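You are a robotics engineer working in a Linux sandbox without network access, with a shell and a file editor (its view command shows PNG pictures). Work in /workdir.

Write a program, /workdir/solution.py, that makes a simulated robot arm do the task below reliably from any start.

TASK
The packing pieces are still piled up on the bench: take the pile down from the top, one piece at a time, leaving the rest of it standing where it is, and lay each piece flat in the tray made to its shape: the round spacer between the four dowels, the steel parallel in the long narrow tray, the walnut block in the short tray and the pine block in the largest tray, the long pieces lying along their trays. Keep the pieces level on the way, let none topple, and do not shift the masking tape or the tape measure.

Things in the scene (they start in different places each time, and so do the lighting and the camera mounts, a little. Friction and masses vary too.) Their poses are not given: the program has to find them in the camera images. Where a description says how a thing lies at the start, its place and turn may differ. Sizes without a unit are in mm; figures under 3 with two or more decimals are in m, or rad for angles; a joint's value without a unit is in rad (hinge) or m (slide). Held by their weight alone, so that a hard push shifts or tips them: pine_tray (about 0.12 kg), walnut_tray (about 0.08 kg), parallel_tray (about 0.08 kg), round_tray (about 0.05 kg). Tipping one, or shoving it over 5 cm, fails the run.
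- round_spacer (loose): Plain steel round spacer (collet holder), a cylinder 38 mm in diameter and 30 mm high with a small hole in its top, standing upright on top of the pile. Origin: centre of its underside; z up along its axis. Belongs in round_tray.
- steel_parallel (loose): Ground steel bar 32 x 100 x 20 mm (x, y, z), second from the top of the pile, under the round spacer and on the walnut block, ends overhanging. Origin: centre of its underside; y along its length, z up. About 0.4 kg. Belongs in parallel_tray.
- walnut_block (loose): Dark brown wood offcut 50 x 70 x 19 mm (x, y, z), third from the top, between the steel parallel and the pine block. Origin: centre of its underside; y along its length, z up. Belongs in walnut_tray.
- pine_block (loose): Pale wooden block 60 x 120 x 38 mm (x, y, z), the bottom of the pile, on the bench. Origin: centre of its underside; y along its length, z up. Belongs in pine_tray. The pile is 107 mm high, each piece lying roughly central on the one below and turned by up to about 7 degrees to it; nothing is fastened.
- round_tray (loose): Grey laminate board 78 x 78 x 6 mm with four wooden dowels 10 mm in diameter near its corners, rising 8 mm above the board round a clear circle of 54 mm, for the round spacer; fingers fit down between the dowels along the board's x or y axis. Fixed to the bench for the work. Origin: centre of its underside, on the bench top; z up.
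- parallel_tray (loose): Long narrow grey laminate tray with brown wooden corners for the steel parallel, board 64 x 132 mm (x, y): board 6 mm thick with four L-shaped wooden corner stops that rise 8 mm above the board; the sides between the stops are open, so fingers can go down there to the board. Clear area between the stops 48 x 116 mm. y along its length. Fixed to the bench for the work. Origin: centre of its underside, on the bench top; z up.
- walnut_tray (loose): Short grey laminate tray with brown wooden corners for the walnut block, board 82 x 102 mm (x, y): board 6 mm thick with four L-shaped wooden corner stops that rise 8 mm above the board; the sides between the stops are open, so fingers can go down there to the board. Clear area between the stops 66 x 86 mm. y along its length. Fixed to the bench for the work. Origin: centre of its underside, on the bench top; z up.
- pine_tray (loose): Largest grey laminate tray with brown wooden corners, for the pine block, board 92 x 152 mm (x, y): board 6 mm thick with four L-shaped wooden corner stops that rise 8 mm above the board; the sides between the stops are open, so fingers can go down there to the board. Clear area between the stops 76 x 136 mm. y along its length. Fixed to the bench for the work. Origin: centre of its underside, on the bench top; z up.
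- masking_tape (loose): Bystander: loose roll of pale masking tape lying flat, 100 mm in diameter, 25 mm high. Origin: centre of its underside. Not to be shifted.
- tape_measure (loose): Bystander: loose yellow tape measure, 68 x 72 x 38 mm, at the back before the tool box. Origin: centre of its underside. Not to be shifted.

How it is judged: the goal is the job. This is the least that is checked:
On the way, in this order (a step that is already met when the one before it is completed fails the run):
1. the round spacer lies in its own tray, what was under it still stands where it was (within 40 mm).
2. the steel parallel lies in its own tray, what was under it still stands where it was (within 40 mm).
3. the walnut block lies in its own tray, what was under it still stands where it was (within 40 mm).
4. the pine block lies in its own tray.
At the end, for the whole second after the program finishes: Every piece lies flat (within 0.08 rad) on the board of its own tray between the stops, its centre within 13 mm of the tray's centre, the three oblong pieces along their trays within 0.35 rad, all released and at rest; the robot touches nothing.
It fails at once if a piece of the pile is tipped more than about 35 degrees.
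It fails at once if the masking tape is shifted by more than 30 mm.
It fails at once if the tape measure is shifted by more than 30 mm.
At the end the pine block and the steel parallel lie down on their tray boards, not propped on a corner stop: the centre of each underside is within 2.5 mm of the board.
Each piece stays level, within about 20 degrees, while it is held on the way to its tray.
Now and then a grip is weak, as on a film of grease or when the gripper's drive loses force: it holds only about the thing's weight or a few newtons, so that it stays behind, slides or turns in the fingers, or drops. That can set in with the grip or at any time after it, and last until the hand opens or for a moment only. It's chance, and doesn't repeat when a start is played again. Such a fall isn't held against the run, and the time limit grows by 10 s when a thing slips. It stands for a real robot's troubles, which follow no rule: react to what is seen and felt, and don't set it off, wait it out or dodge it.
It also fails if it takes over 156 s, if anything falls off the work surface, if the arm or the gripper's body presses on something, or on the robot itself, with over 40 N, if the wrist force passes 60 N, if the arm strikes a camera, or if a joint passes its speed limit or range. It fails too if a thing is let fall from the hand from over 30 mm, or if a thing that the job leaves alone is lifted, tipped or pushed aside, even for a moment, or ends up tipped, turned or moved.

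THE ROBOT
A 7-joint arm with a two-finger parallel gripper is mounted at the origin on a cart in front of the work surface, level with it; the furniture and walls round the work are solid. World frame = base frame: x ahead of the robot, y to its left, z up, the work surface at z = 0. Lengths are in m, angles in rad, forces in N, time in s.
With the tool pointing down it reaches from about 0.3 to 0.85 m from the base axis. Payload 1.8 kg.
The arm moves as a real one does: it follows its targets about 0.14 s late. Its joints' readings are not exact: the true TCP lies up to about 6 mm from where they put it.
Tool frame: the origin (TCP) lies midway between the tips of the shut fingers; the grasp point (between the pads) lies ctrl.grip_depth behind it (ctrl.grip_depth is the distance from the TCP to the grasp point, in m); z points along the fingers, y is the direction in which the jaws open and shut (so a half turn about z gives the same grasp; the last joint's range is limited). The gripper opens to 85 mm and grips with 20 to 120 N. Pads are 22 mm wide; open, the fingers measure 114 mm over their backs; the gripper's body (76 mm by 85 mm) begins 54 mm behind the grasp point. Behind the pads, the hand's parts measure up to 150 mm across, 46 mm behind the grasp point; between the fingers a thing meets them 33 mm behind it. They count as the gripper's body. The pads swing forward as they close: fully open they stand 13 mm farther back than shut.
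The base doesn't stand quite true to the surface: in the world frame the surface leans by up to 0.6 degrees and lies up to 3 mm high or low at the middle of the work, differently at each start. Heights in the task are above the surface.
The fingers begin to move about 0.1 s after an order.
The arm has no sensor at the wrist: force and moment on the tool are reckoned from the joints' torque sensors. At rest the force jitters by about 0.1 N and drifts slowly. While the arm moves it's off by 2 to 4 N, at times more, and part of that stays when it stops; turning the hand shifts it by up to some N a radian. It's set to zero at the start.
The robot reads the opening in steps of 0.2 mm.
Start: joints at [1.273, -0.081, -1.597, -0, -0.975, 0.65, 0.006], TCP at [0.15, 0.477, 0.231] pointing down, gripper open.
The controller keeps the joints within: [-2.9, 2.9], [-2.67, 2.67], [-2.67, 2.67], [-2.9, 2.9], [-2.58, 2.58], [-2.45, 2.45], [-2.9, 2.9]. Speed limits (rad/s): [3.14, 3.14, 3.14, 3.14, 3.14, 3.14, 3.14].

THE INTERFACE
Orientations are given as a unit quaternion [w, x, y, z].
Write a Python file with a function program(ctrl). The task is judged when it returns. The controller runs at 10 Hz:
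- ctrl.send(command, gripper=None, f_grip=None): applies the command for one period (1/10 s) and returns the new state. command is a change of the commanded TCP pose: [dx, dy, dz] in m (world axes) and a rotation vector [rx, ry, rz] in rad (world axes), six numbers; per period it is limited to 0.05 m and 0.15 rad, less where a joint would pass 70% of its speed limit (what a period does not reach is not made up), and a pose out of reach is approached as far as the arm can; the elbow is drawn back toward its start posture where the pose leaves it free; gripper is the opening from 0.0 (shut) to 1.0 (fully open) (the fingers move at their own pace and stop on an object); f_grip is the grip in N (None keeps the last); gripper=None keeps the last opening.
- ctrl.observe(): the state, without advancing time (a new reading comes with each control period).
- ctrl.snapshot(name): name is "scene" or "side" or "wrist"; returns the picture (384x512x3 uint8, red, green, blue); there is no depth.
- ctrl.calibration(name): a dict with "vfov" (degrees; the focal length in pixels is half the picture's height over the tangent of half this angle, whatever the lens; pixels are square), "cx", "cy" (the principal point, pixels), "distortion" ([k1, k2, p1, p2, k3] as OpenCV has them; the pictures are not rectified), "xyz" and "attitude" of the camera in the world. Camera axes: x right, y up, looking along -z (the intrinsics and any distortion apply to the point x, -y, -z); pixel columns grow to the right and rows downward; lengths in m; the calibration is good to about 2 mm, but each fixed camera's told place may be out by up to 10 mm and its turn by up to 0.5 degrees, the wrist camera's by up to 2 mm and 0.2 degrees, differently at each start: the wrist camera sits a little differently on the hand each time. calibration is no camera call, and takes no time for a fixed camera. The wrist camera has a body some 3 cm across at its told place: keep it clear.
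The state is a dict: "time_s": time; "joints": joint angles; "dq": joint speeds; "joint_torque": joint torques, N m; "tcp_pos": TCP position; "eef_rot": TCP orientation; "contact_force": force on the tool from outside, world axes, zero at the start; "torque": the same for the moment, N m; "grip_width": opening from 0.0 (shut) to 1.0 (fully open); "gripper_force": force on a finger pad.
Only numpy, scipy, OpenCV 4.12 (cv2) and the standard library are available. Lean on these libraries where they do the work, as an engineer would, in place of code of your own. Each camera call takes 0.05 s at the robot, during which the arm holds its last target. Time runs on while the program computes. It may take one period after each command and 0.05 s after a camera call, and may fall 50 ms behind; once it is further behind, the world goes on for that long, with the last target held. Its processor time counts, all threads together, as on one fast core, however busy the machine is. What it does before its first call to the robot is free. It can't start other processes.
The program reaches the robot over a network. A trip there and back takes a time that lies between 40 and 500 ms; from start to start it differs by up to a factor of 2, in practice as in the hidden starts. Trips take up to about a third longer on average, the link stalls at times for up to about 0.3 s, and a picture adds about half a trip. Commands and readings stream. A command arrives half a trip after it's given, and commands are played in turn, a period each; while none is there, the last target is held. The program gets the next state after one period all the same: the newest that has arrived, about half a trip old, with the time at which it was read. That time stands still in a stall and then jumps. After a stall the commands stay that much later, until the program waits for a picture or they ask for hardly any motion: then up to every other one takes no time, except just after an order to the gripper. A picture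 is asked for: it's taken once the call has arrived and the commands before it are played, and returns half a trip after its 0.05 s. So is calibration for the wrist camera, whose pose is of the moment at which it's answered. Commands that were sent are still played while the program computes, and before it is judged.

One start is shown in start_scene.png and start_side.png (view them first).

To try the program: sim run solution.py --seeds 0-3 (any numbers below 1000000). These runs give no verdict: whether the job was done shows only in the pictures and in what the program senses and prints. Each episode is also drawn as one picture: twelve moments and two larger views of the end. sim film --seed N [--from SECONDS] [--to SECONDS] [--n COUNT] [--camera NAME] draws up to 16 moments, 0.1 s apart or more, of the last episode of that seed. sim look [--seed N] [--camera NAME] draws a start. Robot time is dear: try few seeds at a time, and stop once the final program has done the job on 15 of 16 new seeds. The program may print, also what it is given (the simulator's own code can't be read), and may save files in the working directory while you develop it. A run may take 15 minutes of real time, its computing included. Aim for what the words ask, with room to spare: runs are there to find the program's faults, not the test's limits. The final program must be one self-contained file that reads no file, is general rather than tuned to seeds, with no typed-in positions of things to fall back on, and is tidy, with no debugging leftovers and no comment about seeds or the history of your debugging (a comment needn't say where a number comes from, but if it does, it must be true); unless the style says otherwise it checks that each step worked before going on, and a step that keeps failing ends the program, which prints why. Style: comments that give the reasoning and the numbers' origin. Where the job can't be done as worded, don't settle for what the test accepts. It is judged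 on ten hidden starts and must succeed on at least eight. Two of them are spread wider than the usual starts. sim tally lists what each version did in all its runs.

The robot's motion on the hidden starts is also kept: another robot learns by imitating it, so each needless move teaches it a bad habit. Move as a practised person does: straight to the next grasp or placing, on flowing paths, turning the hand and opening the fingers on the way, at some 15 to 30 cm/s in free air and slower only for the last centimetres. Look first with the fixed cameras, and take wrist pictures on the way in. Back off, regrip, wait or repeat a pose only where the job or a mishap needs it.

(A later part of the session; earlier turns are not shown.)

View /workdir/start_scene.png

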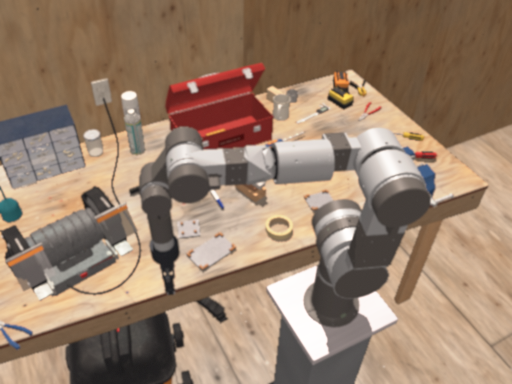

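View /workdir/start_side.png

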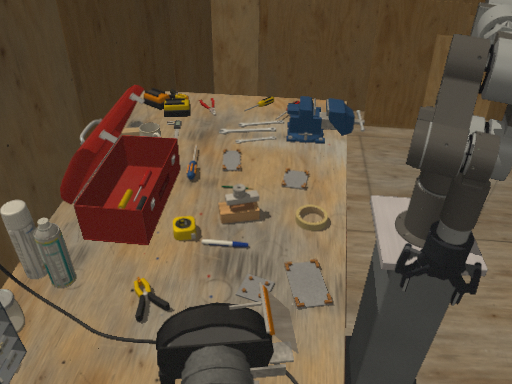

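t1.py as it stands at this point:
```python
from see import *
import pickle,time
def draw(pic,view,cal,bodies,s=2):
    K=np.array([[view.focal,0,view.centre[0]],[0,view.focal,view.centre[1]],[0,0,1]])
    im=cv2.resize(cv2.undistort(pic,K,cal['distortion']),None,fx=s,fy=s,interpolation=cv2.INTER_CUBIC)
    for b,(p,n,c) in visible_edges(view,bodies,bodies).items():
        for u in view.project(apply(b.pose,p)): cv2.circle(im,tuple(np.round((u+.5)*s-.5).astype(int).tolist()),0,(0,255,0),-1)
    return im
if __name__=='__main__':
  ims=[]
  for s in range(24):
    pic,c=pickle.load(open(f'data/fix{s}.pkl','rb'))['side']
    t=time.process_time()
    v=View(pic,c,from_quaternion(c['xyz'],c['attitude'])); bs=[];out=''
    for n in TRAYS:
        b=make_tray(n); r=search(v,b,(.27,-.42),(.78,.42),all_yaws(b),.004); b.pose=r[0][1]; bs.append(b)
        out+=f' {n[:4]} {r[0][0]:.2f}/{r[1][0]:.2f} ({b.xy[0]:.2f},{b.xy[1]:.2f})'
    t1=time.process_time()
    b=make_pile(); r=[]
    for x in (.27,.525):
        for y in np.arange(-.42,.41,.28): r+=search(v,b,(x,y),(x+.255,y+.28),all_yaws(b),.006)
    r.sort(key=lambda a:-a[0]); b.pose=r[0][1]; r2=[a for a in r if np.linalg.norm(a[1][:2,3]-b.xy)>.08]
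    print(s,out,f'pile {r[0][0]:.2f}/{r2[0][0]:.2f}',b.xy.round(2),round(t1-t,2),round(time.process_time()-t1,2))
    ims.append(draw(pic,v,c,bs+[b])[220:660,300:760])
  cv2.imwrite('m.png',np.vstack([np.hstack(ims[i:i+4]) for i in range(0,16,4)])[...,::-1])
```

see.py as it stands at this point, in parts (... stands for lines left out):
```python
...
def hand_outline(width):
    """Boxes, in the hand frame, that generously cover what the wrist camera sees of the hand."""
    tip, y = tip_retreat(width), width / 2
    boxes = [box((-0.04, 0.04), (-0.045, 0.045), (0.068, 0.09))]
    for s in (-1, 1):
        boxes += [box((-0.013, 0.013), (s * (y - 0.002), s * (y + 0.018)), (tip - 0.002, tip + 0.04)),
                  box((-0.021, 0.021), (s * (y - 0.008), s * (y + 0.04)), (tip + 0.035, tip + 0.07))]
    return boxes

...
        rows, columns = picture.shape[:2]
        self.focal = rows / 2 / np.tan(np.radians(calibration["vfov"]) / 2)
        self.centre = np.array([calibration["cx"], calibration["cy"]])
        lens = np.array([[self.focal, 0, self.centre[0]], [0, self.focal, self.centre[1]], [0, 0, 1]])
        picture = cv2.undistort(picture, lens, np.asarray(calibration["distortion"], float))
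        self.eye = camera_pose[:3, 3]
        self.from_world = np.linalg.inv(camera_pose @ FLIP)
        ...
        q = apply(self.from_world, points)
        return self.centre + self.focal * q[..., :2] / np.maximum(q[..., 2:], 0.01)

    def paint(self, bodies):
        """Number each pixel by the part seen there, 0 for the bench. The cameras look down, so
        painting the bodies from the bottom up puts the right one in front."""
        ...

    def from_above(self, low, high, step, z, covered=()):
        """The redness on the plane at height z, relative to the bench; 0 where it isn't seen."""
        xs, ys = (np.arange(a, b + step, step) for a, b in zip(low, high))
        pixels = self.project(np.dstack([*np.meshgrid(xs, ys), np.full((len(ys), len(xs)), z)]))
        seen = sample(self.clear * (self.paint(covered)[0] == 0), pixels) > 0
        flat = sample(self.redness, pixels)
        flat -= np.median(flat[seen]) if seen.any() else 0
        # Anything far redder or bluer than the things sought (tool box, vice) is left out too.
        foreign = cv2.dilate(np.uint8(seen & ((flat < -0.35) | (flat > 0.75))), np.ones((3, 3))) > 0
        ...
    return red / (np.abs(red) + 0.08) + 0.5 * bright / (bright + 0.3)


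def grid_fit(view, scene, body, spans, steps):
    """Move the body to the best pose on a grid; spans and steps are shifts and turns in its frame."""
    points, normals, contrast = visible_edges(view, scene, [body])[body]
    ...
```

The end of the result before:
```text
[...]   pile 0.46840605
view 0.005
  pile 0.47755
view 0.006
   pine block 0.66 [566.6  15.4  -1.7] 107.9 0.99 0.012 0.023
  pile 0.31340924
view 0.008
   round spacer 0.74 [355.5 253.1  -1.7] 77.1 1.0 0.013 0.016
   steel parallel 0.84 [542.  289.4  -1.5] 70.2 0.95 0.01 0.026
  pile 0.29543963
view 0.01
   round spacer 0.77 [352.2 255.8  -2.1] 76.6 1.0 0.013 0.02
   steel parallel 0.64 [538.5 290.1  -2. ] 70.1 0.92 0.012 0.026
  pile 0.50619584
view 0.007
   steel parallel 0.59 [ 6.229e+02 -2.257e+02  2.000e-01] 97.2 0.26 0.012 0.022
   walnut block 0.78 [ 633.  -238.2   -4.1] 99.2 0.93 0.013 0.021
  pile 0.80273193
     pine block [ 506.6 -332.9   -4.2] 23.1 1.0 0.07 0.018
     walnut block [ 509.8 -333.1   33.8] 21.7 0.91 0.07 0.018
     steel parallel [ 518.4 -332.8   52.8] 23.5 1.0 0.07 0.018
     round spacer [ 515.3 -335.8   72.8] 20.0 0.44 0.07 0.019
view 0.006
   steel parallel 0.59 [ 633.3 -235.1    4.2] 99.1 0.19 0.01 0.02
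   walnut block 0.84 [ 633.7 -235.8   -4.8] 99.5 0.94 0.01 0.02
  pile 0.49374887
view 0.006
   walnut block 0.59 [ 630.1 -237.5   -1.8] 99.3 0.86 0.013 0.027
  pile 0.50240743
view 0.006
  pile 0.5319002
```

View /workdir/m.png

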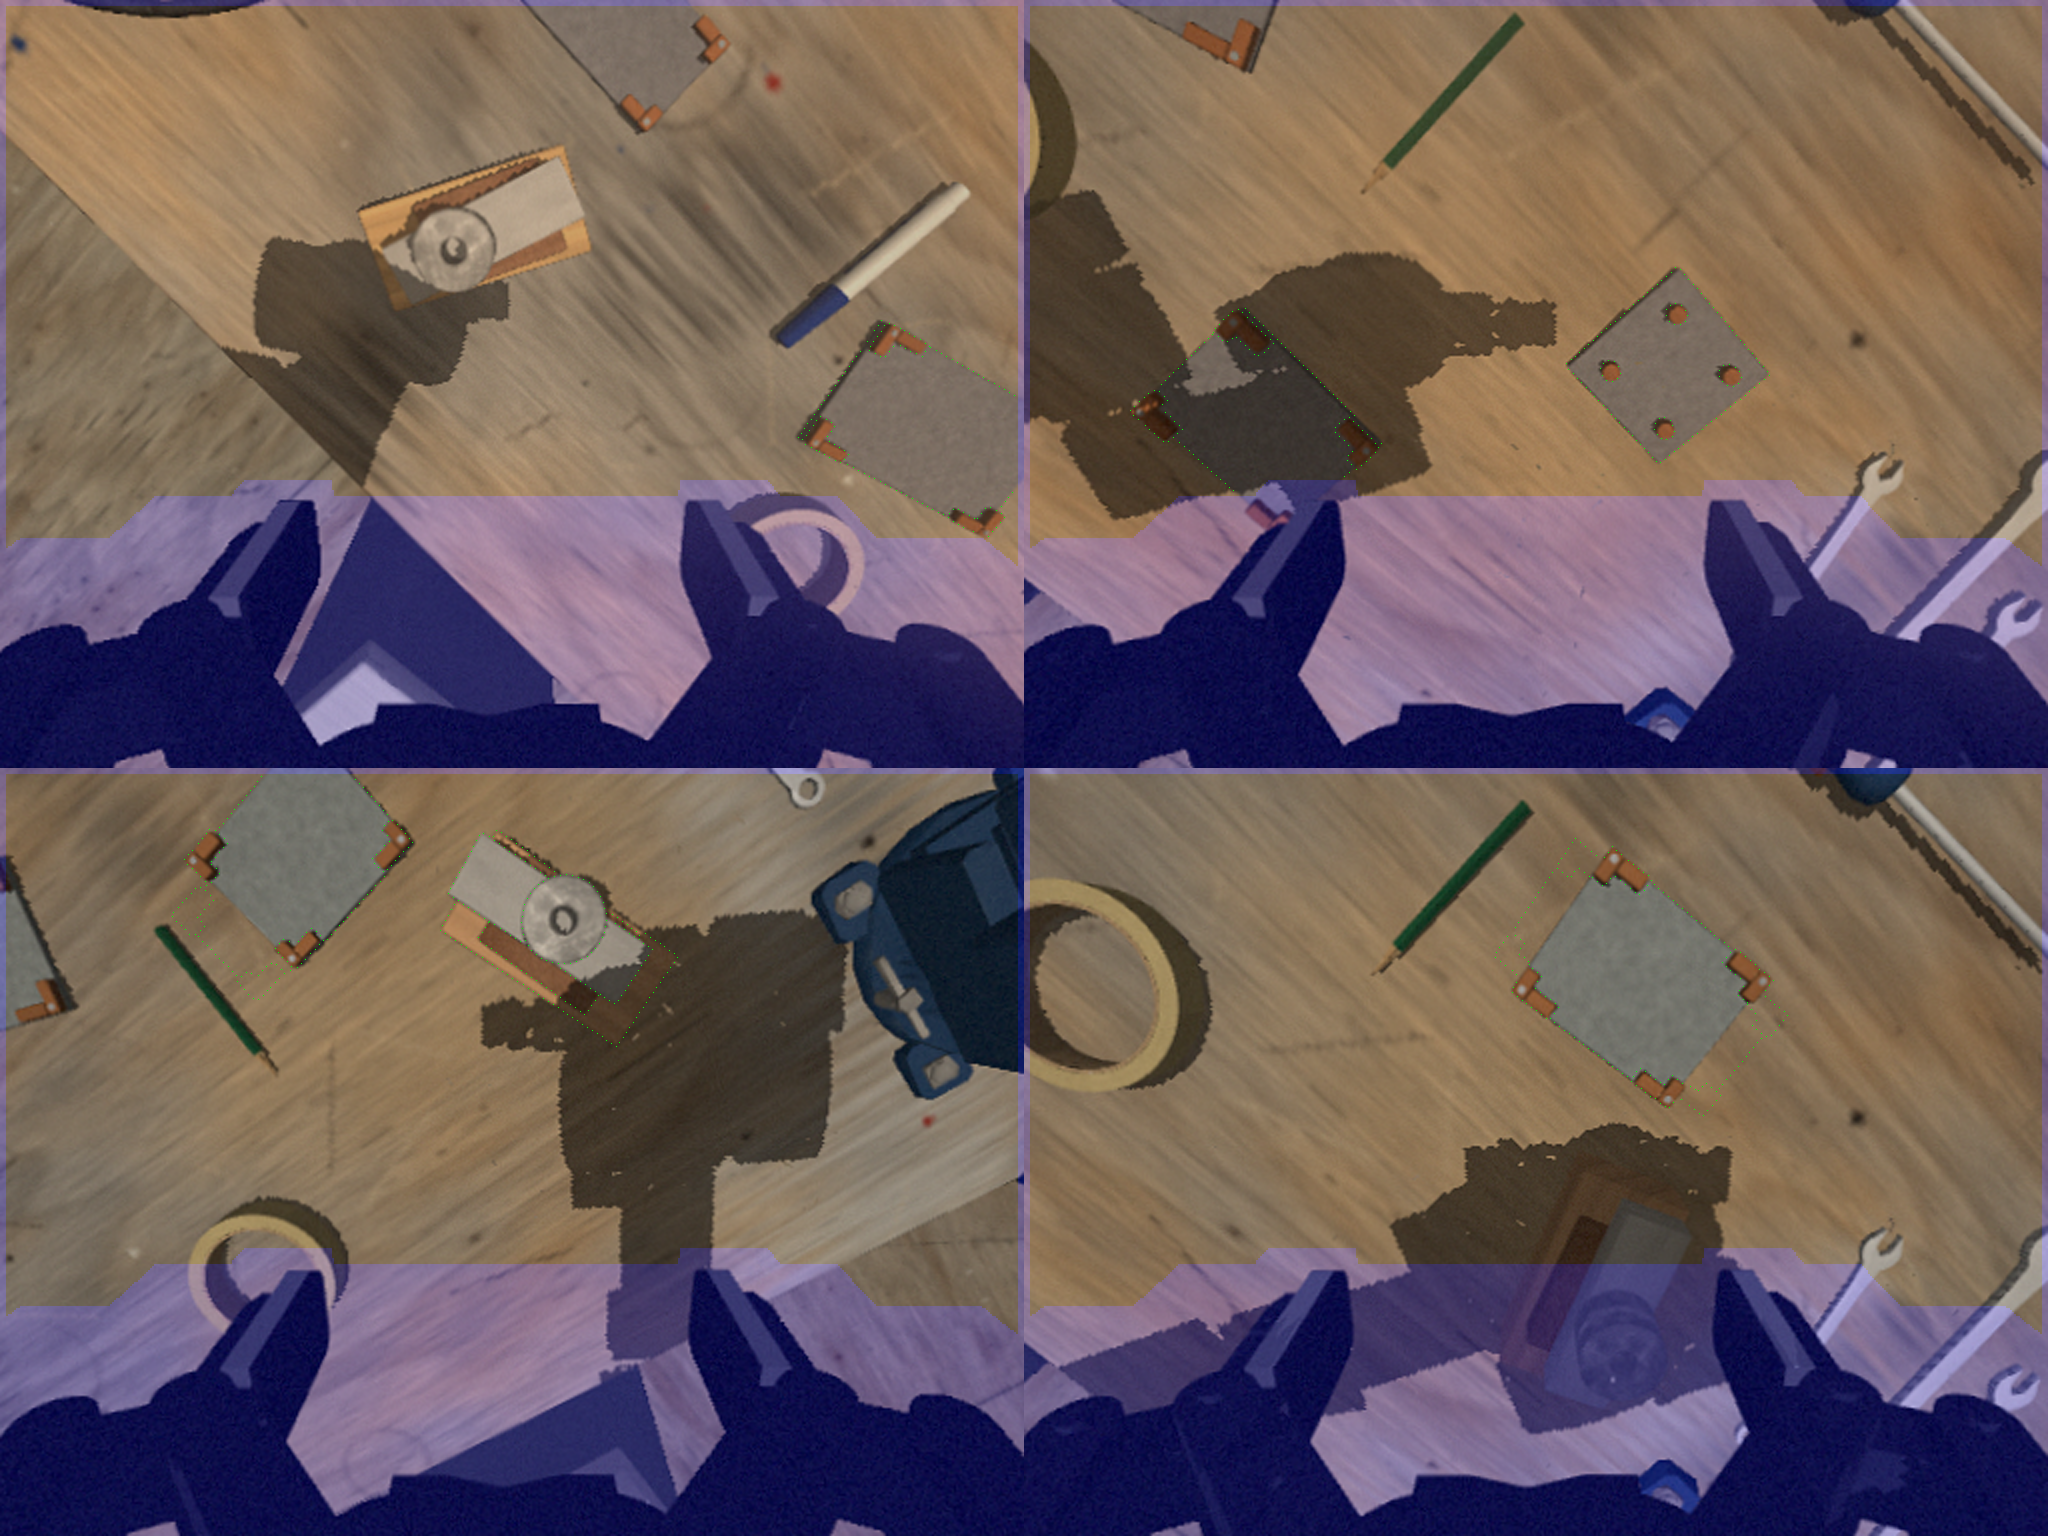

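```bash
cd /workdir; python3 - <<'E'
s=open('see.py').read()
s=s.replace("box((-0.04, 0.04), (-0.045, 0.045), (0.068, 0.09))","box((-0.02, 0.02), (-0.1, 0.1), (0.08, 0.11))")
s=s.replace("box((-0.021, 0.021), (s * (y - 0.008), s * (y + 0.04)), (tip + 0.035, tip + 0.07))","box((-0.016, 0.016), (s * (y - 0.008), s * (y + 0.04)), (tip + 0.04, tip + 0.08))")
a=s.index("        xs, ys = (np.arange(a, b + step"); b=s.index("        flat -= np.median")
s=s[:a]+"""        size = np.ceil((high - low) / step).astype(int) + 1
        # Sampled twice as finely and averaged down, so that small parts aren't skipped over.
        grid = np.array([[step / 2, 0, low[0] - step / 4], [0, step / 2, low[1] - step / 4], [0, 0, z], [0, 0, 1]])
        warp = self.lens @ self.from_world[:3] @ grid
        flat, seen = (cv2.resize(cv2.warpPerspective(image, warp, 2 * size, flags=cv2.WARP_INVERSE_MAP | cv2.INTER_LINEAR),
                                 size, interpolation=cv2.INTER_AREA)
                      for image in (self.redness, np.float32(self.clear * (self.paint(covered)[0] == 0))))
        seen = seen > 0.9
"""+s[b:]
s=s.replace("        lens = np.array","        self.lens = np.array").replace("undistort(picture, lens,","undistort(picture, self.lens,")
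open('see.py','w').write(s)
E
cat > act.py <<'E'


# ---------------------------------------------------------------------------- the arm

PERIOD, FULL_OPENING = 0.1, 0.085  # task
SPEED, ACCELERATION = 0.28, 0.7  # in free air; the task asks for 0.15 to 0.3 m/s
METRES_PER_RADIAN = 0.24  # a turn counts as this much path: 0.12 rad a period at most, of 0.15 allowed
INNER_RADIUS = 0.33  # the arm reaches no nearer to its base than about 0.3 m
WRIST_TURN = 2.3  # how far the last joint is let turn, of its 2.9 rad
GRIP_FORCE = 70.0  # ample for the 4 N steel bar, which must not swing between the pads


class Failure(Exception):
    """A step that cannot be made to work."""


def coordinates(hand):
    """Place, tilt and yaw of a hand pose. The last joint's angle is about the bearing from the
    base less the yaw, so the yaw is counted from the bearing and never turns through its limit."""
    bearing = np.arctan2(hand[1, 3], hand[0, 3])
    yaw = bearing + wrap(yaw_of(hand) - bearing)
    tilt = as_six(pose(yaw=-yaw) @ hand)[3:]
    return np.r_[hand[:3, 3], METRES_PER_RADIAN * np.r_[tilt, yaw]]


def from_coordinates(c):
    turn = c[3:] / METRES_PER_RADIAN
    return pose(*c[:3], turn[3]) @ small_move([0, 0, 0, *turn[:3]])


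def raised(hand, z):
    """The same pose, but no lower than z."""
    return pose(z=max(0.0, z - hand[2, 3])) @ hand


def trajectory(poses, gently):
    """One hand pose a period along the given ones, with rounded corners and a smooth speed."""
    corners = [coordinates(p) for p in poses]
    a, b = corners[-2:]
    line = b[:2] - a[:2]
    share = -(a[:2] @ line) / (line @ line + 1e-9)
    nearest = a + share * (b - a)
    if 0.15 < share < 0.85 and np.hypot(*nearest[:2]) < INNER_RADIUS:  # bend round the base
        nearest[:2] *= (INNER_RADIUS + 0.01) / np.hypot(*nearest[:2])
        corners.insert(-1, nearest)
    path, t = [corners[0]], np.linspace(0, 1, 12)[:, None]
    for before, corner, after in zip(corners, corners[1:], corners[2:]):
        enter, leave = (corner + (end - corner) * min(0.5, 0.08 / (np.linalg.norm(end - corner) + 1e-9))
                        for end in (before, after))
        path.extend((1 - t) ** 2 * enter + 2 * t * (1 - t) * corner + t ** 2 * leave)
    path = np.array(path + [corners[-1]])
    distance = np.r_[0, np.cumsum(np.linalg.norm(np.diff(path, axis=0), axis=1))]
    s = np.linspace(0, distance[-1], 300)
    middle = (s[1:] + s[:-1]) / 2
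    left = s[-1] - middle
    speed = np.minimum(SPEED, np.sqrt(2 * ACCELERATION * np.minimum(middle, left)) + 1e-6)
    if gently:  # slow for the last centimetres, arriving at 12 mm/s
        speed = np.minimum(speed, 0.012 + 3.0 * left)
    times = np.r_[0, np.cumsum(np.diff(s) / speed)]
    # Smoothing the progress takes the jerk out of the start and the stop.
    progress = np.interp(np.arange(0, times[-1] + 2 * PERIOD, PERIOD), times, s)
    progress = gaussian_filter1d(progress, 0.7, mode="nearest", radius=1)[1:]
    progress[-1] = s[-1]
    return [from_coordinates(c) for c in np.transpose([np.interp(progress, distance, axis) for axis in path.T])]


class Arm:
    """Moves the hand through absolute poses and takes the wrist pictures."""

    def __init__(self, ctrl):
        self.ctrl = ctrl
        # The wrist camera's told pose follows the joint readings, so asking once is enough.
        self.calibration = ctrl.calibration("wrist")
        self.state = ctrl.observe()
        self.mount = np.linalg.inv(self.hand) @ from_quaternion(self.calibration["xyz"], self.calibration["attitude"])
        self.target = self.hand

    @property
    def hand(self):
        return from_quaternion(self.state["tcp_pos"], self.state["eef_rot"]) @ FLIP

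    @property
    def width(self):
        return self.state["grip_width"] * FULL_OPENING

    @property
    def push(self):
        """The upward force on the hand. It drifts, so only its changes mean anything."""
        return self.state["contact_force"][2]

    def step(self, target=None, opening=None):
        target = self.target if target is None else target
        command = np.r_[target[:3, 3] - self.target[:3, 3], as_six(target @ np.linalg.inv(self.target))[3:]]
        gripper = None if opening is None else min(1.0, opening / FULL_OPENING)
        self.state = self.ctrl.send(command, gripper=gripper, f_grip=GRIP_FORCE)
        self.target = target

    def move(self, *poses, opening=None, gently=False, stop=None):
        """Go through the poses, setting the opening once the fingers are clear of what they have
        left. If stop() turns true, brake and return False."""
        start = self.target
        for target in trajectory([start, *poses], gently):
            clear = np.linalg.norm(target[:3, 3] - start[:3, 3]) > 0.04
            last = self.target
            self.step(target, opening if clear else None)
            if clear:
                opening = None
            if stop and stop():
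                if not gently:
                    stride = coordinates(target) - coordinates(last)
                    for share in (0.6, 0.25):
                        self.step(from_coordinates(coordinates(self.target) + share * stride))
                return False
        if opening is not None:
            self.step(opening=opening)
        return True

    def look(self):
        """A wrist picture. The arm runs 0.14 s late, so it first gets a period to arrive."""
        self.step()
        picture = self.ctrl.snapshot("wrist")
        self.state = self.ctrl.observe()
        hand = self.hand
        return View(picture, self.calibration, hand @ self.mount, [apply(hand, b) for b in hand_outline(self.width)])

    def reckon_from_here(self):
        """Commands are relative. Counting them from the pose read at rest cancels the arm's sag."""
        self.target = self.hand

    def easiest_turn(self, hand, symmetry):
        """Of the poses that grasp alike, the one nearest in yaw that the last joint can reach."""
        now, bearing = coordinates(self.target)[-1], np.arctan2(hand[1, 3], hand[0, 3])
        options = [hand @ pose(yaw=turn) for turn in np.arange(0, 6.28, symmetry)]
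        options = [h for h in options if abs(wrap(yaw_of(h) - bearing)) < WRIST_TURN]
        return min(options, key=lambda h: abs(coordinates(h)[-1] - now))


# ---------------------------------------------------------------------------- the job

PILE = "pile"
# The part of the bench that is searched: the arm's reach, short of the tool box and machines.
BENCH_LOW, BENCH_HIGH = np.array([0.26, -0.43]), np.array([0.79, 0.43])
# Hand poses from which the wrist camera sees a third of that each. The first lies on the way in
# and shows the strip that the grinder hides from the side camera.
LOOKOUTS = [pose(0.48, y, 0.27, 1.3) for y in (0.26, -0.02, -0.30)]
# Fingertip height over a piece's underside: clear of what it lies on, with at least 13 mm of pad on it.
TIP_HEIGHT = {"round spacer": 0.009, "steel parallel": 0.005, "walnut block": 0.005, "pine block": 0.013}
CLEAR_HEIGHT = 0.06  # clears the 38 mm tape measure and the filled trays
SUPPORTED = 0.55  # right fits have about 0.9 of their outline on edges, wrong ones about 0.2
ATTEMPTS = 5


def tiles(low, high, size):
    counts = np.ceil((high - low) / size).astype(int)
    span = (high - low) / counts
    return [(low + span * index, low + span * index + span) for index in np.ndindex(*counts)]


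def level(m):
    return pose(*m[:3, 3], yaw_of(m))


def flat_freedom(body, height):
    """Prior deviations of a body that lies flat."""
    return 0.01, 0.01, height, 0, 0, 0.1 if body.symmetry else 0


class Job:
    def __init__(self, ctrl):
        self.ctrl = ctrl
        self.pieces = {name: make_piece(name) for name in PIECES}
        self.things = {**{name: make_tray(name) for name in PIECES}, PILE: make_pile()}
        self.found = set()  # things with a pose
        self.measured = set()  # those whose pose comes from the wrist camera
        self.stacked = list(reversed(PIECES))  # pieces in the pile, from the bottom up
        self.read_layout()
        self.arm = Arm(ctrl)

    # -- finding things

    def fixed_view(self, name):
        calibration = self.ctrl.calibration(name)
        return View(self.ctrl.snapshot(name), calibration, from_quaternion(calibration["xyz"], calibration["attitude"]))

    def candidates(self, view, key, covered=()):
        body = self.things[key]
        # A tall thing looks different from place to place, so the pile is sought tile by tile.
        size, step = (0.3 * view.eye[2] + 0.03, 0.006) if key == PILE else (1.0, 0.004)
        matches = [match for low, high in tiles(BENCH_LOW, BENCH_HIGH, size)
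                   if view.shows((low + high) / 2, margin=np.linalg.norm(high - low) / 2)
                   for match in search(view, body, low, high, all_yaws(body), step, covered=covered)]
        return sorted(matches, key=lambda match: -match[0])

    def near(self, place):
        """The found things that a thing at this place would overlap."""
        return {key for key in self.found if np.linalg.norm(self.things[key].xy - place[:2, 3]) < 0.075}

    def read_layout(self):
        """Take the clear matches in the side picture, best first and each place only once. In
        sample pictures, wrong places scored up to 0.55 for a tray and 0.77 for the pile."""
        view = self.fixed_view("side")
        matches = [(score, key, place) for key in self.things for score, place in self.candidates(view, key)
                   if score > (0.8 if key == PILE else 0.57)]
        for _, key, place in sorted(matches, key=lambda match: -match[0]):
            if key not in self.found and not self.near(place):
                self.things[key].pose = place
                self.found.add(key)

    def confirm(self, key, place):
        """Record a wrist measurement. The side camera's error is much the same all over the
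        bench, so the first one also corrects the other things."""
        if key in self.found and not self.measured:
            shift = place[:3, 3] - self.things[key].pose[:3, 3]
            for other in self.things.values():
                other.pose = pose(*shift) @ other.pose
        self.found -= self.near(place) - self.measured
        self.things[key].pose = place
        self.found.add(key)
        self.measured.add(key)

    def fit_pile(self, view, place=None):
        """Fit the stacked pieces, from a rough pose of the pile or else from where they were."""
        scene = [self.pieces[name] for name in self.stacked]
        if place is not None:
            for name in self.stacked:
                self.pieces[name].pose = place @ pose(z=height_in_pile(name))
        # Each is turned up to 7 degrees on the one below. The long, well seen ones go first.
        shift, turn = (0.02, 0.25) if place is not None else (0.008, 0.1)
        for name in sorted(self.stacked, key=lambda name: -PIECES[name][0]):
            piece = self.pieces[name]
            grid_fit(view, scene, piece, (shift, 0.6 * shift, 0, 0, 0, turn if piece.symmetry else 0), GRID)
        support = fine_fit(view, scene, {piece: flat_freedom(piece, 0) for piece in scene}, common_height=0.005)
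        print('pile', [(np.round(b.pose[:3,3]*1e3,1).tolist(), round(np.degrees(yaw_of(b.pose)),1), round(support[b],2)) for b in scene])  #DEV
        note(view, scene, 'pile')  #DEV
        return np.mean(list(support.values())) > SUPPORTED and support[scene[-1]] > SUPPORTED / 2

    def scan(self, view, held=()):
        """Search a wrist picture for whatever has not been found yet."""
        for key in [key for key in self.things if key not in self.found]:
            for score, place in self.candidates(view, key, held)[:2]:
                if score < 0.4 or self.near(place) & self.measured:
                    continue
                if key == PILE:
                    good, place = self.fit_pile(view, place), self.pieces[self.stacked[0]].pose
                else:
                    tray = make_tray(key)
                    tray.pose = place
                    grid_fit(view, [tray, *held], tray, (0.008, 0.008, 0, 0, 0, 0.1), GRID)
                    support = fine_fit(view, [tray, *held], {tray: flat_freedom(tray, 0.005)})[tray]
                    print('scan', key, score, support, tray.xy)  #DEV
                    note(view, [tray], 'scan')  #DEV
                    good, place = support > 0.7, tray.pose
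                if good:
                    self.confirm(key, place)
                    break

    def find(self, keys, held=None, grasp=None):
        """Look from the lookouts, nearest first, until these things are all found."""
        for lookout in sorted(LOOKOUTS, key=lambda p: np.linalg.norm(p[:2, 3] - self.arm.target[:2, 3])):
            if self.found >= set(keys):
                return
            self.arm.move(*self.way_out(0.14), lookout)
            view = self.arm.look()
            self.arm.reckon_from_here()
            if held:
                held.pose = self.arm.hand @ grasp
            self.scan(view, [held] if held else [])
        if not self.found >= set(keys):
            raise Failure("cannot find the pile or tray: " + ", ".join(sorted(set(keys) - self.found)))

    # -- moving pieces

    def way_out(self, z):
        """The way straight up to height z, if the hand is lower."""
        return [raised(self.arm.target, z)] if self.arm.target[2, 3] < z - 0.005 else []

    def pile_top(self):
        return sum(PIECES[name][2] for name in self.stacked)

    def grasp_pose(self, name, piece_pose):
        hand = piece_pose @ pose(z=TIP_HEIGHT[name] - tip_retreat(PIECES[name][1]))
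        return self.arm.easiest_turn(hand, np.pi)

    def approach_pile(self, name):
        """Go above the top piece and measure the pile."""
        piece, pile = self.pieces[name], self.things[PILE]
        for _ in range(3):
            self.find(self.things if name == SPACER else [])
            fresh = name == SPACER and PILE not in self.measured
            place = pile.pose @ pose(z=height_in_pile(name)) if name == SPACER else piece.pose
            hover = raised(self.grasp_pose(name, level(place)), self.pile_top() + 0.06)
            self.arm.move(*self.way_out(0.085), hover, opening=PIECES[name][1] + 0.026)
            view = self.arm.look()
            self.arm.reckon_from_here()
            if name != SPACER:
                return self.fit_pile(view)
            yaws = yaw_of(pile.pose) + np.radians(np.arange(-25, 26, 5))
            for _, place in search(view, pile, pile.xy - 0.04, pile.xy + 0.04, yaws, 0.003)[:2]:
                if self.fit_pile(view, place):
                    self.confirm(PILE, self.pieces[self.stacked[0]].pose)
                    return True
            self.found.discard(PILE)
            self.measured.discard(PILE)
            self.scan(view)
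        return False

    def holding(self, name):
        return abs(self.arm.width - PIECES[name][1]) < 0.005

    def pick(self, name):
        """Go down round the piece and grip it. Returns its pose in the hand, or None."""
        arm, piece = self.arm, self.pieces[name]
        if name == SPACER:  # it is round: keep the hand's yaw
            piece.pose = pose(*piece.pose[:3, 3], yaw_of(arm.target))
        hand = self.grasp_pose(name, piece.pose)
        free = arm.push
        if not arm.move(hand @ pose(z=PIECES[name][2] + 0.01), hand, gently=True, stop=lambda: arm.push - free > 12):
            return None
        arm.step(opening=0.0)
        for _ in range(20):
            width = arm.width
            arm.step()
            if self.holding(name) and width - arm.width < 0.0005 and arm.state["gripper_force"] > 0.3 * GRIP_FORCE:
                # The jaws centre and square the piece; along them it stays where it was.
                offset = (np.linalg.inv(arm.hand) @ piece.pose)[:3, 3]
                print('grasp offset', np.round(offset*1e3,1), arm.width)  #DEV
                return pose(offset[0], 0, offset[2])
        return None

    def place(self, name, grasp):
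        arm, piece, tray = self.arm, self.pieces[name], self.things[name]
        lost = lambda: not self.holding(name)
        height = max(CLEAR_HEIGHT, self.pile_top() + 0.015) - grasp[2, 3]
        hover = raised(arm.easiest_turn(level(tray.pose), tray.symmetry) @ pose(x=-0.008), height)
        if not arm.move(raised(arm.target, max(arm.target[2, 3] + 0.035, height + 0.01)), hover, stop=lost):
            return False
        view = arm.look()
        arm.reckon_from_here()
        if lost():
            return False
        piece.pose = arm.hand @ grasp
        seen = make_tray(name)
        seen.pose = tray.pose
        scene = [seen, piece]
        grid_fit(view, scene, seen, (0.024, 0.024, 0, 0, 0, 0.15), GRID)
        support = fine_fit(view, scene, {seen: flat_freedom(seen, 0.004), piece: (0.005, 0.002, 0.003, 0, 0.05, 0.01 if piece.symmetry else 0)})
        grasp = np.linalg.inv(arm.hand) @ piece.pose
        print('tray', np.round((seen.pose[:3,3]-tray.pose[:3,3])*1e3,1), np.round(seen.pose[:3,3]*1e3,1), round(support[seen],2), 'held', np.round(as_six(grasp)*1e3,1), round(support[piece],2))  #DEV
        note(view, scene, 'tray')  #DEV
        if support[seen] < SUPPORTED:
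            raise Failure("tray not seen")
        self.confirm(name, seen.pose)
        seat = arm.easiest_turn(tray.pose, tray.symmetry) @ pose(z=BOARD)
        hand = seat @ np.linalg.inv(grasp)
        free = arm.push
        arm.move(pose(z=0.025) @ hand, hand, gently=True, stop=lambda: arm.push - free > 8)
        for _ in range(4): arm.step()  #DEV
        for _ in range(12):  #DEV
            if arm.push - free > 8: break  #DEV
            arm.step(pose(z=-0.0005) @ arm.target)  #DEV
        for _ in range(4): arm.step()  #DEV
        print('touch', np.round((arm.hand[:3,3]-hand[:3,3])*1e3,1), np.round((arm.target[:3,3]-hand[:3,3])*1e3,1), arm.push-free)  #DEV
        arm.step(opening=PIECES[name][1] + 0.016)
        view = arm.look()
        piece.pose = seat
        support = fine_fit(view, scene, {seen: flat_freedom(seen, 0.003), piece: flat_freedom(piece, 0.003)})
        print('seat', np.round(as_six(np.linalg.inv(seen.pose) @ piece.pose)*1e3,1), [round(v,2) for v in support.values()])  #DEV
        note(view, scene, 'seat')  #DEV
        return True

    def run(self):
        for name in PIECES:
            if not self.approach_pile(name):
                raise Failure("pile not seen")
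            grasp = self.pick(name)
            self.stacked.remove(name)
            if grasp is None or not self.place(name, grasp):
                for _ in range(5): self.arm.step()  #DEV
                note(self.arm.look(), [], 'lost')  #DEV
                raise Failure("lost")
        self.arm.move(pose(z=0.07) @ self.arm.target)


def program(ctrl):
    try:
        Job(ctrl).run()
    except Failure as failure:
        print("Stopped:", failure)
E
python3 - <<'E'
s=open('/workdir/see.py').read()
s=s.replace("    def paint(self",'''    def shows(self, xy, margin):
        """Whether some of the bench within margin of this place may be in the picture."""
        ring = cylinder(*xy, margin, (0,), 8)
        pixels = self.project(ring)
        return bool(np.all(pixels.max(0) > 0) and np.all(pixels.min(0) < self.clear.shape[::-1]))

    def paint(self''')
s=s.replace("def grid_fit(","GRID = (0.002, 0.002, 0.002, 0.05, 0.05, 0.05)\n\n\ndef grid_fit(")
open('/workdir/see.py','w').write(s)
E
cat > hook.py <<'E'

import pickle, copy, traceback, builtins
NOTES=[];LOG=[];CUR={}
_vi=View.__init__
def _init(self,picture,cal,cp,hidden=()):
    _vi(self,picture,cal,cp,hidden); self.raw=(picture,cal,cp,hidden)
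View.__init__=_init
def note(view,bodies,tag): NOTES.append((tag,LOG[-1][0]['time_s'] if LOG else 0,view.raw,[(b.parts,b.pose.copy(),b.symmetry) for b in bodies]))
def print(*a): builtins.print('%.1f'%(LOG[-1][0]['time_s'] if LOG else 0),*[str(x).replace('np.float64','') for x in a])
_program=program
class Spy:
    def __init__(s,c): s.c=c
    def __getattr__(s,n): return getattr(s.c,n)
    def send(s,command,gripper=None,f_grip=None):
        if 'meddle' in globals(): gripper,f_grip=meddle(command,gripper,f_grip)
        st=s.c.send(command,gripper=gripper,f_grip=f_grip); LOG.append((st,np.array(command),gripper)); return st
def program(ctrl):
    import zlib
    name='data/r%08x.pkl'%zlib.crc32(ctrl.calibration('side')['xyz'].tobytes())
    try: _program(Spy(ctrl))
    except Exception: builtins.print(traceback.format_exc())
    builtins.print('FILE',name); pickle.dump((NOTES,LOG),open(name,'wb'))
E
cat > go.sh <<'E'
#!/bin/bash
cd /workdir; cat see.py act.py hook.py $2 > dev.py; sim run dev.py --seeds $1 > last.log 2>&1
awk '/^seed [0-9]+:/{s=$2; sub(":","",s)} /FILE/{print $2, "data/run" s ".pkl"}' last.log | xargs -r -L1 mv; grep -v -e FILE -e drawn last.log
E
chmod +x go.sh
cat > show.py <<'E'
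from see import *
from t1 import draw
import pickle,sys
ims=[]
for a in sys.argv[1:]:
  seed,_,sel=a.partition(':')
  N,L=pickle.load(open(f'data/run{seed}.pkl','rb'))
  for i,(tag,t,raw,bs) in enumerate(N):
    if sel and str(i) not in sel.split(',') and tag not in sel.split(','): continue
    v=View(*raw); o=cv2.convertScaleAbs(draw(raw[0],v,raw[1],[Body(*b) for b in bs],1),alpha=1.3)
    cv2.putText(o,f'{seed} #{i} {tag} {t:.1f}',(5,378),0,.5,(255,255,0)); ims.append(o)
ims=ims[:20]; w=4 if len(ims)>9 else 3 if len(ims)>4 else 2
ims+=[ims[0]*0]*(-len(ims)%w)
cv2.imwrite('m.png',np.vstack([np.hstack(ims[i:i+w]) for i in range(0,len(ims),w)])[...,::-1])
E
python3 t1.py | cut -c1-160 | head -24; ./go.sh 0-1; python3 show.py 0
```

View /workdir/m.png

```text
0  roun 0.76/0.39 (0.36,0.26) stee 0.72/0.61 (0.54,0.30) waln 0.87/0.58 (0.63,-0.22) pine 0.90/0.53 (0.71,0.01) pile 0.90/0.72 [ 0.52 -0.32] 3.28 0.1
1  roun 0.75/0.41 (0.59,-0.32) stee 0.53/0.39 (0.41,-0.19) waln 0.77/0.44 (0.41,-0.19) pine 0.75/0.41 (0.57,0.02) pile 0.72/0.54 [0.44 0.32] 1.85 0.12
2  roun 0.71/0.36 (0.63,0.06) stee 0.67/0.49 (0.39,0.23) waln 0.75/0.53 (0.61,0.26) pine 0.79/0.34 (0.44,-0.09) pile 0.90/0.69 [ 0.59 -0.32] 0.25 0.09
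3  roun 0.65/0.39 (0.62,0.30) stee 0.82/0.55 (0.56,-0.29) waln 0.75/0.62 (0.40,-0.13) pine 0.69/0.48 (0.35,0.24) pile 0.88/0.64 [0.54 0.02] 0.78 0.11
4  roun 0.74/0.42 (0.67,0.02) stee 0.58/0.55 (0.66,0.28) waln 0.80/0.55 (0.66,0.27) pine 0.83/0.44 (0.57,-0.26) pile 0.88/0.63 [ 0.38 -0.23] 0.23 0.11
5  roun 0.58/0.47 (0.47,-0.31) stee 0.69/0.54 (0.63,0.02) waln 0.74/0.51 (0.64,-0.27) pine 0.54/0.44 (0.41,0.36) pile 0.57/0.57 [ 0.56 -0.34] 0.39 0.12
6  roun 0.74/0.39 (0.35,-0.24) stee 0.81/0.50 (0.71,0.01) waln 0.74/0.62 (0.43,0.26) pine 0.69/0.47 (0.57,0.28) pile 0.88/0.62 [ 0.5  -0.32] 1.02 0.1
7  roun 0.62/0.40 (0.62,-0.36) stee 0.66/0.45 (0.57,0.28) waln 0.60/0.39 (0.34,0.30) pine 0.63/0.44 (0.41,-0.30) pile 0.92/0.74 [0.66 0.03] 0.67 0.11
8  roun 0.73/0.41 (0.41,-0.31) stee 0.75/0.50 (0.51,-0.34) waln 0.64/0.57 (0.42,0.14) pine 0.46/0.45 (0.51,-0.32) pile 0.84/0.62 [0.59 0.03] 0.67 0.09
9  roun 0.66/0.38 (0.62,-0.23) stee 0.62/0.40 (0.48,-0.10) waln 0.60/0.44 (0.63,0.34) pine 0.39/0.35 (0.75,0.13) pile 0.87/0.62 [ 0.47 -0.25] 0.64 0.1
10  roun 0.59/0.40 (0.65,0.32) stee 0.58/0.51 (0.42,0.23) waln 0.70/0.46 (0.62,-0.23) pine 0.72/0.41 (0.34,-0.25) pile 0.87/0.77 [ 0.59 -0.02] 1.36 0.1
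11  roun 0.77/0.41 (0.66,0.04) stee 0.71/0.54 (0.59,0.26) waln 0.78/0.45 (0.39,-0.34) pine 0.72/0.45 (0.45,0.23) pile 0.93/0.62 [ 0.55 -0.24] 0.31 0.1
12  roun 0.74/0.41 (0.69,-0.26) stee 0.80/0.56 (0.41,0.24) waln 0.81/0.55 (0.63,0.26) pine 0.86/0.46 (0.64,0.01) pile 0.93/0.58 [ 0.52 -0.32] 0.32 0.12
13  roun 0.78/0.39 (0.35,-0.30) stee 0.82/0.50 (0.51,0.00) waln 0.78/0.52 (0.37,0.31) pine 0.50/0.42 (0.39,0.31) pile 0.93/0.63 [ 0.53 -0.28] 1.3 0.19
14  roun 0.59/0.40 (0.64,0.28) stee 0.68/0.54 (0.49,-0.31) waln 0.77/0.50 (0.66,-0.27) pine 0.58/0.44 (0.35,0.30) pile 0.88/0.60 [0.61 0.02] 0.65 0.13
15  roun 0.73/0.43 (0.55,-0.27) stee 0.79/0.49 (0.38,-0.20) waln 0.76/0.64 (0.56,0.30) pine 0.82/0.48 (0.38,0.20) pile 0.88/0.61 [ 0.62 -0.01] 0.83 0.1
16  roun 0.74/0.45 (0.61,-0.27) stee 0.85/0.56 (0.33,-0.34) waln 0.87/0.62 (0.45,0.17) pine 0.81/0.48 (0.61,0.27) pile 0.89/0.73 [ 0.55 -0.04] 0.85 0.09
17  roun 0.75/0.41 (0.51,-0.28) stee 0.62/0.49 (0.33,-0.34) waln 0.68/0.49 (0.62,0.26) pine 0.77/0.42 (0.63,-0.04) pile 0.78/0.74 [0.41 0.27] 0.29 0.09
18  roun 0.40/0.39 (0.50,0.00) stee 0.87/0.58 (0.50,-0.27) waln 0.77/0.68 (0.49,0.02) pine 0.85/0.49 (0.64,-0.28) pile 0.88/0.63 [0.6  0.25] 0.22 0.1
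19  roun 0.70/0.40 (0.41,-0.18) stee 0.84/0.53 (0.55,-0.29) waln 0.83/0.66 (0.42,0.14) pine 0.50/0.40 (0.55,-0.28) pile 0.89/0.62 [0.66 0.02] 0.51 0.11
20  roun 0.70/0.40 (0.53,-0.33) stee 0.62/0.40 (0.49,0.25) waln 0.57/0.43 (0.61,0.32) pine 0.72/0.35 (0.59,0.01) pile 0.91/0.55 [ 0.38 -0.38] 1.61 0.12
21  roun 0.40/0.40 (0.43,0.16) stee 0.71/0.60 (0.43,0.20) waln 0.81/0.55 (0.62,-0.28) pine 0.85/0.49 (0.67,-0.02) pile 0.90/0.65 [ 0.49 -0.19] 0.31 0.13
22  roun 0.67/0.48 (0.60,-0.35) stee 0.62/0.51 (0.35,0.25) waln 0.71/0.41 (0.47,-0.30) pine 0.44/0.39 (0.75,0.14) pile 0.77/0.75 [0.6  0.03] 1.12 0.15
23  roun 0.80/0.42 (0.64,0.26) stee 0.79/0.62 (0.69,0.00) waln 0.89/0.59 (0.41,-0.15) pine 0.64/0.48 (0.37,0.30) pile 0.83/0.73 [ 0.54 -0.31] 1.16 0.1
seed 0: ran (50.7 s, 0.89 s of it while the program computed)
  peaks (forces smoothed over 0.04 s; joint_speed as a share of its limit): {'wrist_N': 18.97, 'joint_speed': 0.31}
  printed:
    4.8 pile [([507.6, -332.8, -3.7], (23.3), (1.0)), ([510.8, -332.6, 34.3], (21.4), (0.98)), ([519.8, -332.6, 53.3], (23.6), (1.0)), ([516.9, -335.4, 73.3], (25.0), (0.57))]
    7.4 grasp offset [-0.8  2.1 -8.3] 0.03579156908665106
    10.4 tray [10.   4.6  2.4] [355.6 253.8  -1.4] 0.99 held [ -1.5  -0.5 -10.    0.    6.9  -0. ] 0.95
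    13.6 touch [0.5 0.9 0. ] [ 0.   0.  -2.5] 19.769237477885127
    13.8 seat [    1.9    -2.2     6.      0.      0.  -1570.3] [(0.98), (0.95)]
    17.2 pile [([508.1, -332.5, -3.8], (23.4), (0.98)), ([511.5, -332.5, 34.2], (21.6), (0.94)), ([520.2, -332.6, 53.2], (23.8), (1.0))]
    19.7 grasp offset [-1.2  2.2 -4.7] 0.030018735362997657
    22.7 tray [11.8  5.8  2.5] [541.4 291.   -1.2] 0.97 held [-0.8 -0.6 -4.9  0.   2.6  1.2] 1.0
    25.4 touch [1.1 0.7 0.7] [0. 0. 0.] 1.662708837995445
    25.6 seat [ 2.2 -0.9  6.4  0.   0.  -2.1] [(0.79), (0.99)]
    29.2 pile [([507.2, -333.3, -4.9], (23.2), (0.98)), ([510.4, -333.4, 33.1], (21.5), (0.98))]
    31.6 grasp offset [-0.6  2.3 -2.4] 0.04802997658079625
    33.7 tray [13.5 -2.6 -0.5] [ 635.1 -237.4   -4.3] 0.88 held [ 0.9 -0.7 -2.1  0.   0.4  2.5] 1.0
    36.8 touch [ 1.7  0.1 -0. ] [ 0.  0. -3.] 15.35130195630747
    37.0 seat [ 0.2 -2.4  4.4  0.  -0.  -1.4] [(0.69), (0.96)]
    39.5 pile [([505.8, -332.8, -5.9], (23.1), (1.0))]
    42.1 grasp offset [ 0.3  1.4 -7. ] 0.05865199063231851
    44.4 tray [12.7  0.3  1. ] [714.4  -6.5  -2.8] 0.91 held [ 3.3 -0.6 -5.8  0.  -6.4  3.4] 0.99
    47.7 touch [ 1.4  0.2 -0.8] [ 0.  0. -4.] 15.349621182402489
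    47.9 seat [ 0.6 -1.8  5.6 -0.  -0.   4.9] [(0.84), (0.94)]
seed 1: ran (9.87 s, 1.71 s of it while the program computed)
  peaks (forces smoothed over 0.04 s; joint_speed as a share of its limit): {'wrist_N': 1.16, 'joint_speed': 0.19}
  printed:
    2.6 scan steel parallel 0.47526816 0.923728813559322 [0.57630935 0.36068603]
    2.6 pile [([439.1, 322.0, -4.2], (153.3), (1.0)), ([447.8, 318.0, 33.8], (155.2), (0.8)), ([445.1, 319.8, 52.8], (162.7), (0.78)), ([464.6, 319.6, 72.8], (160.0), (0.17))]
    2.6 pile [([265.5, 235.0, -0.3], (49.7), (0.04)), ([255.7, 227.7, 37.7], (64.3), (0.11)), ([244.3, 213.6, 56.7], (33.0), (0.39)), ([278.9, 234.0, 76.7], (50.0), (0.42))]
    5.5 pile [([258.1, 75.2, 0.1], (75.2), (0.06)), ([260.5, 59.1, 38.1], (81.2), (0.06)), ([256.5, 43.7, 57.1], (85.5), (0.55)), ([268.9, 72.0, 77.1], (90.0), (0.54))]
    5.5 pile [([264.8, -5.1, -0.8], (106.3), (0.08)), ([248.8, -1.3, 37.2], (75.8), (0.23)), ([252.9, 3.6, 56.2], (85.5), (0.51)), ([265.1, 6.9, 76.2], (90.0), (0.23))]
    7.8 pile [([276.9, -179.8, 0.3], (87.4), (0.22)), ([264.6, -153.7, 38.3], (87.0), (0.16)), ([257.2, -150.8, 57.3], (106.0), (0.17)), ([258.7, -161.8, 77.3], (90.0), (0.32))]
    7.8 pile [([427.9, -168.6, -1.3], (124.6), (0.09)), ([431.4, -178.7, 36.7], (95.2), (0.31)), ([423.2, -179.4, 55.7], (97.3), (0.2)), ([440.1, -172.0, 75.7], (110.0), (0.24))]
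    7.8 Stopped: cannot find the pile or tray: pile
2 run
```

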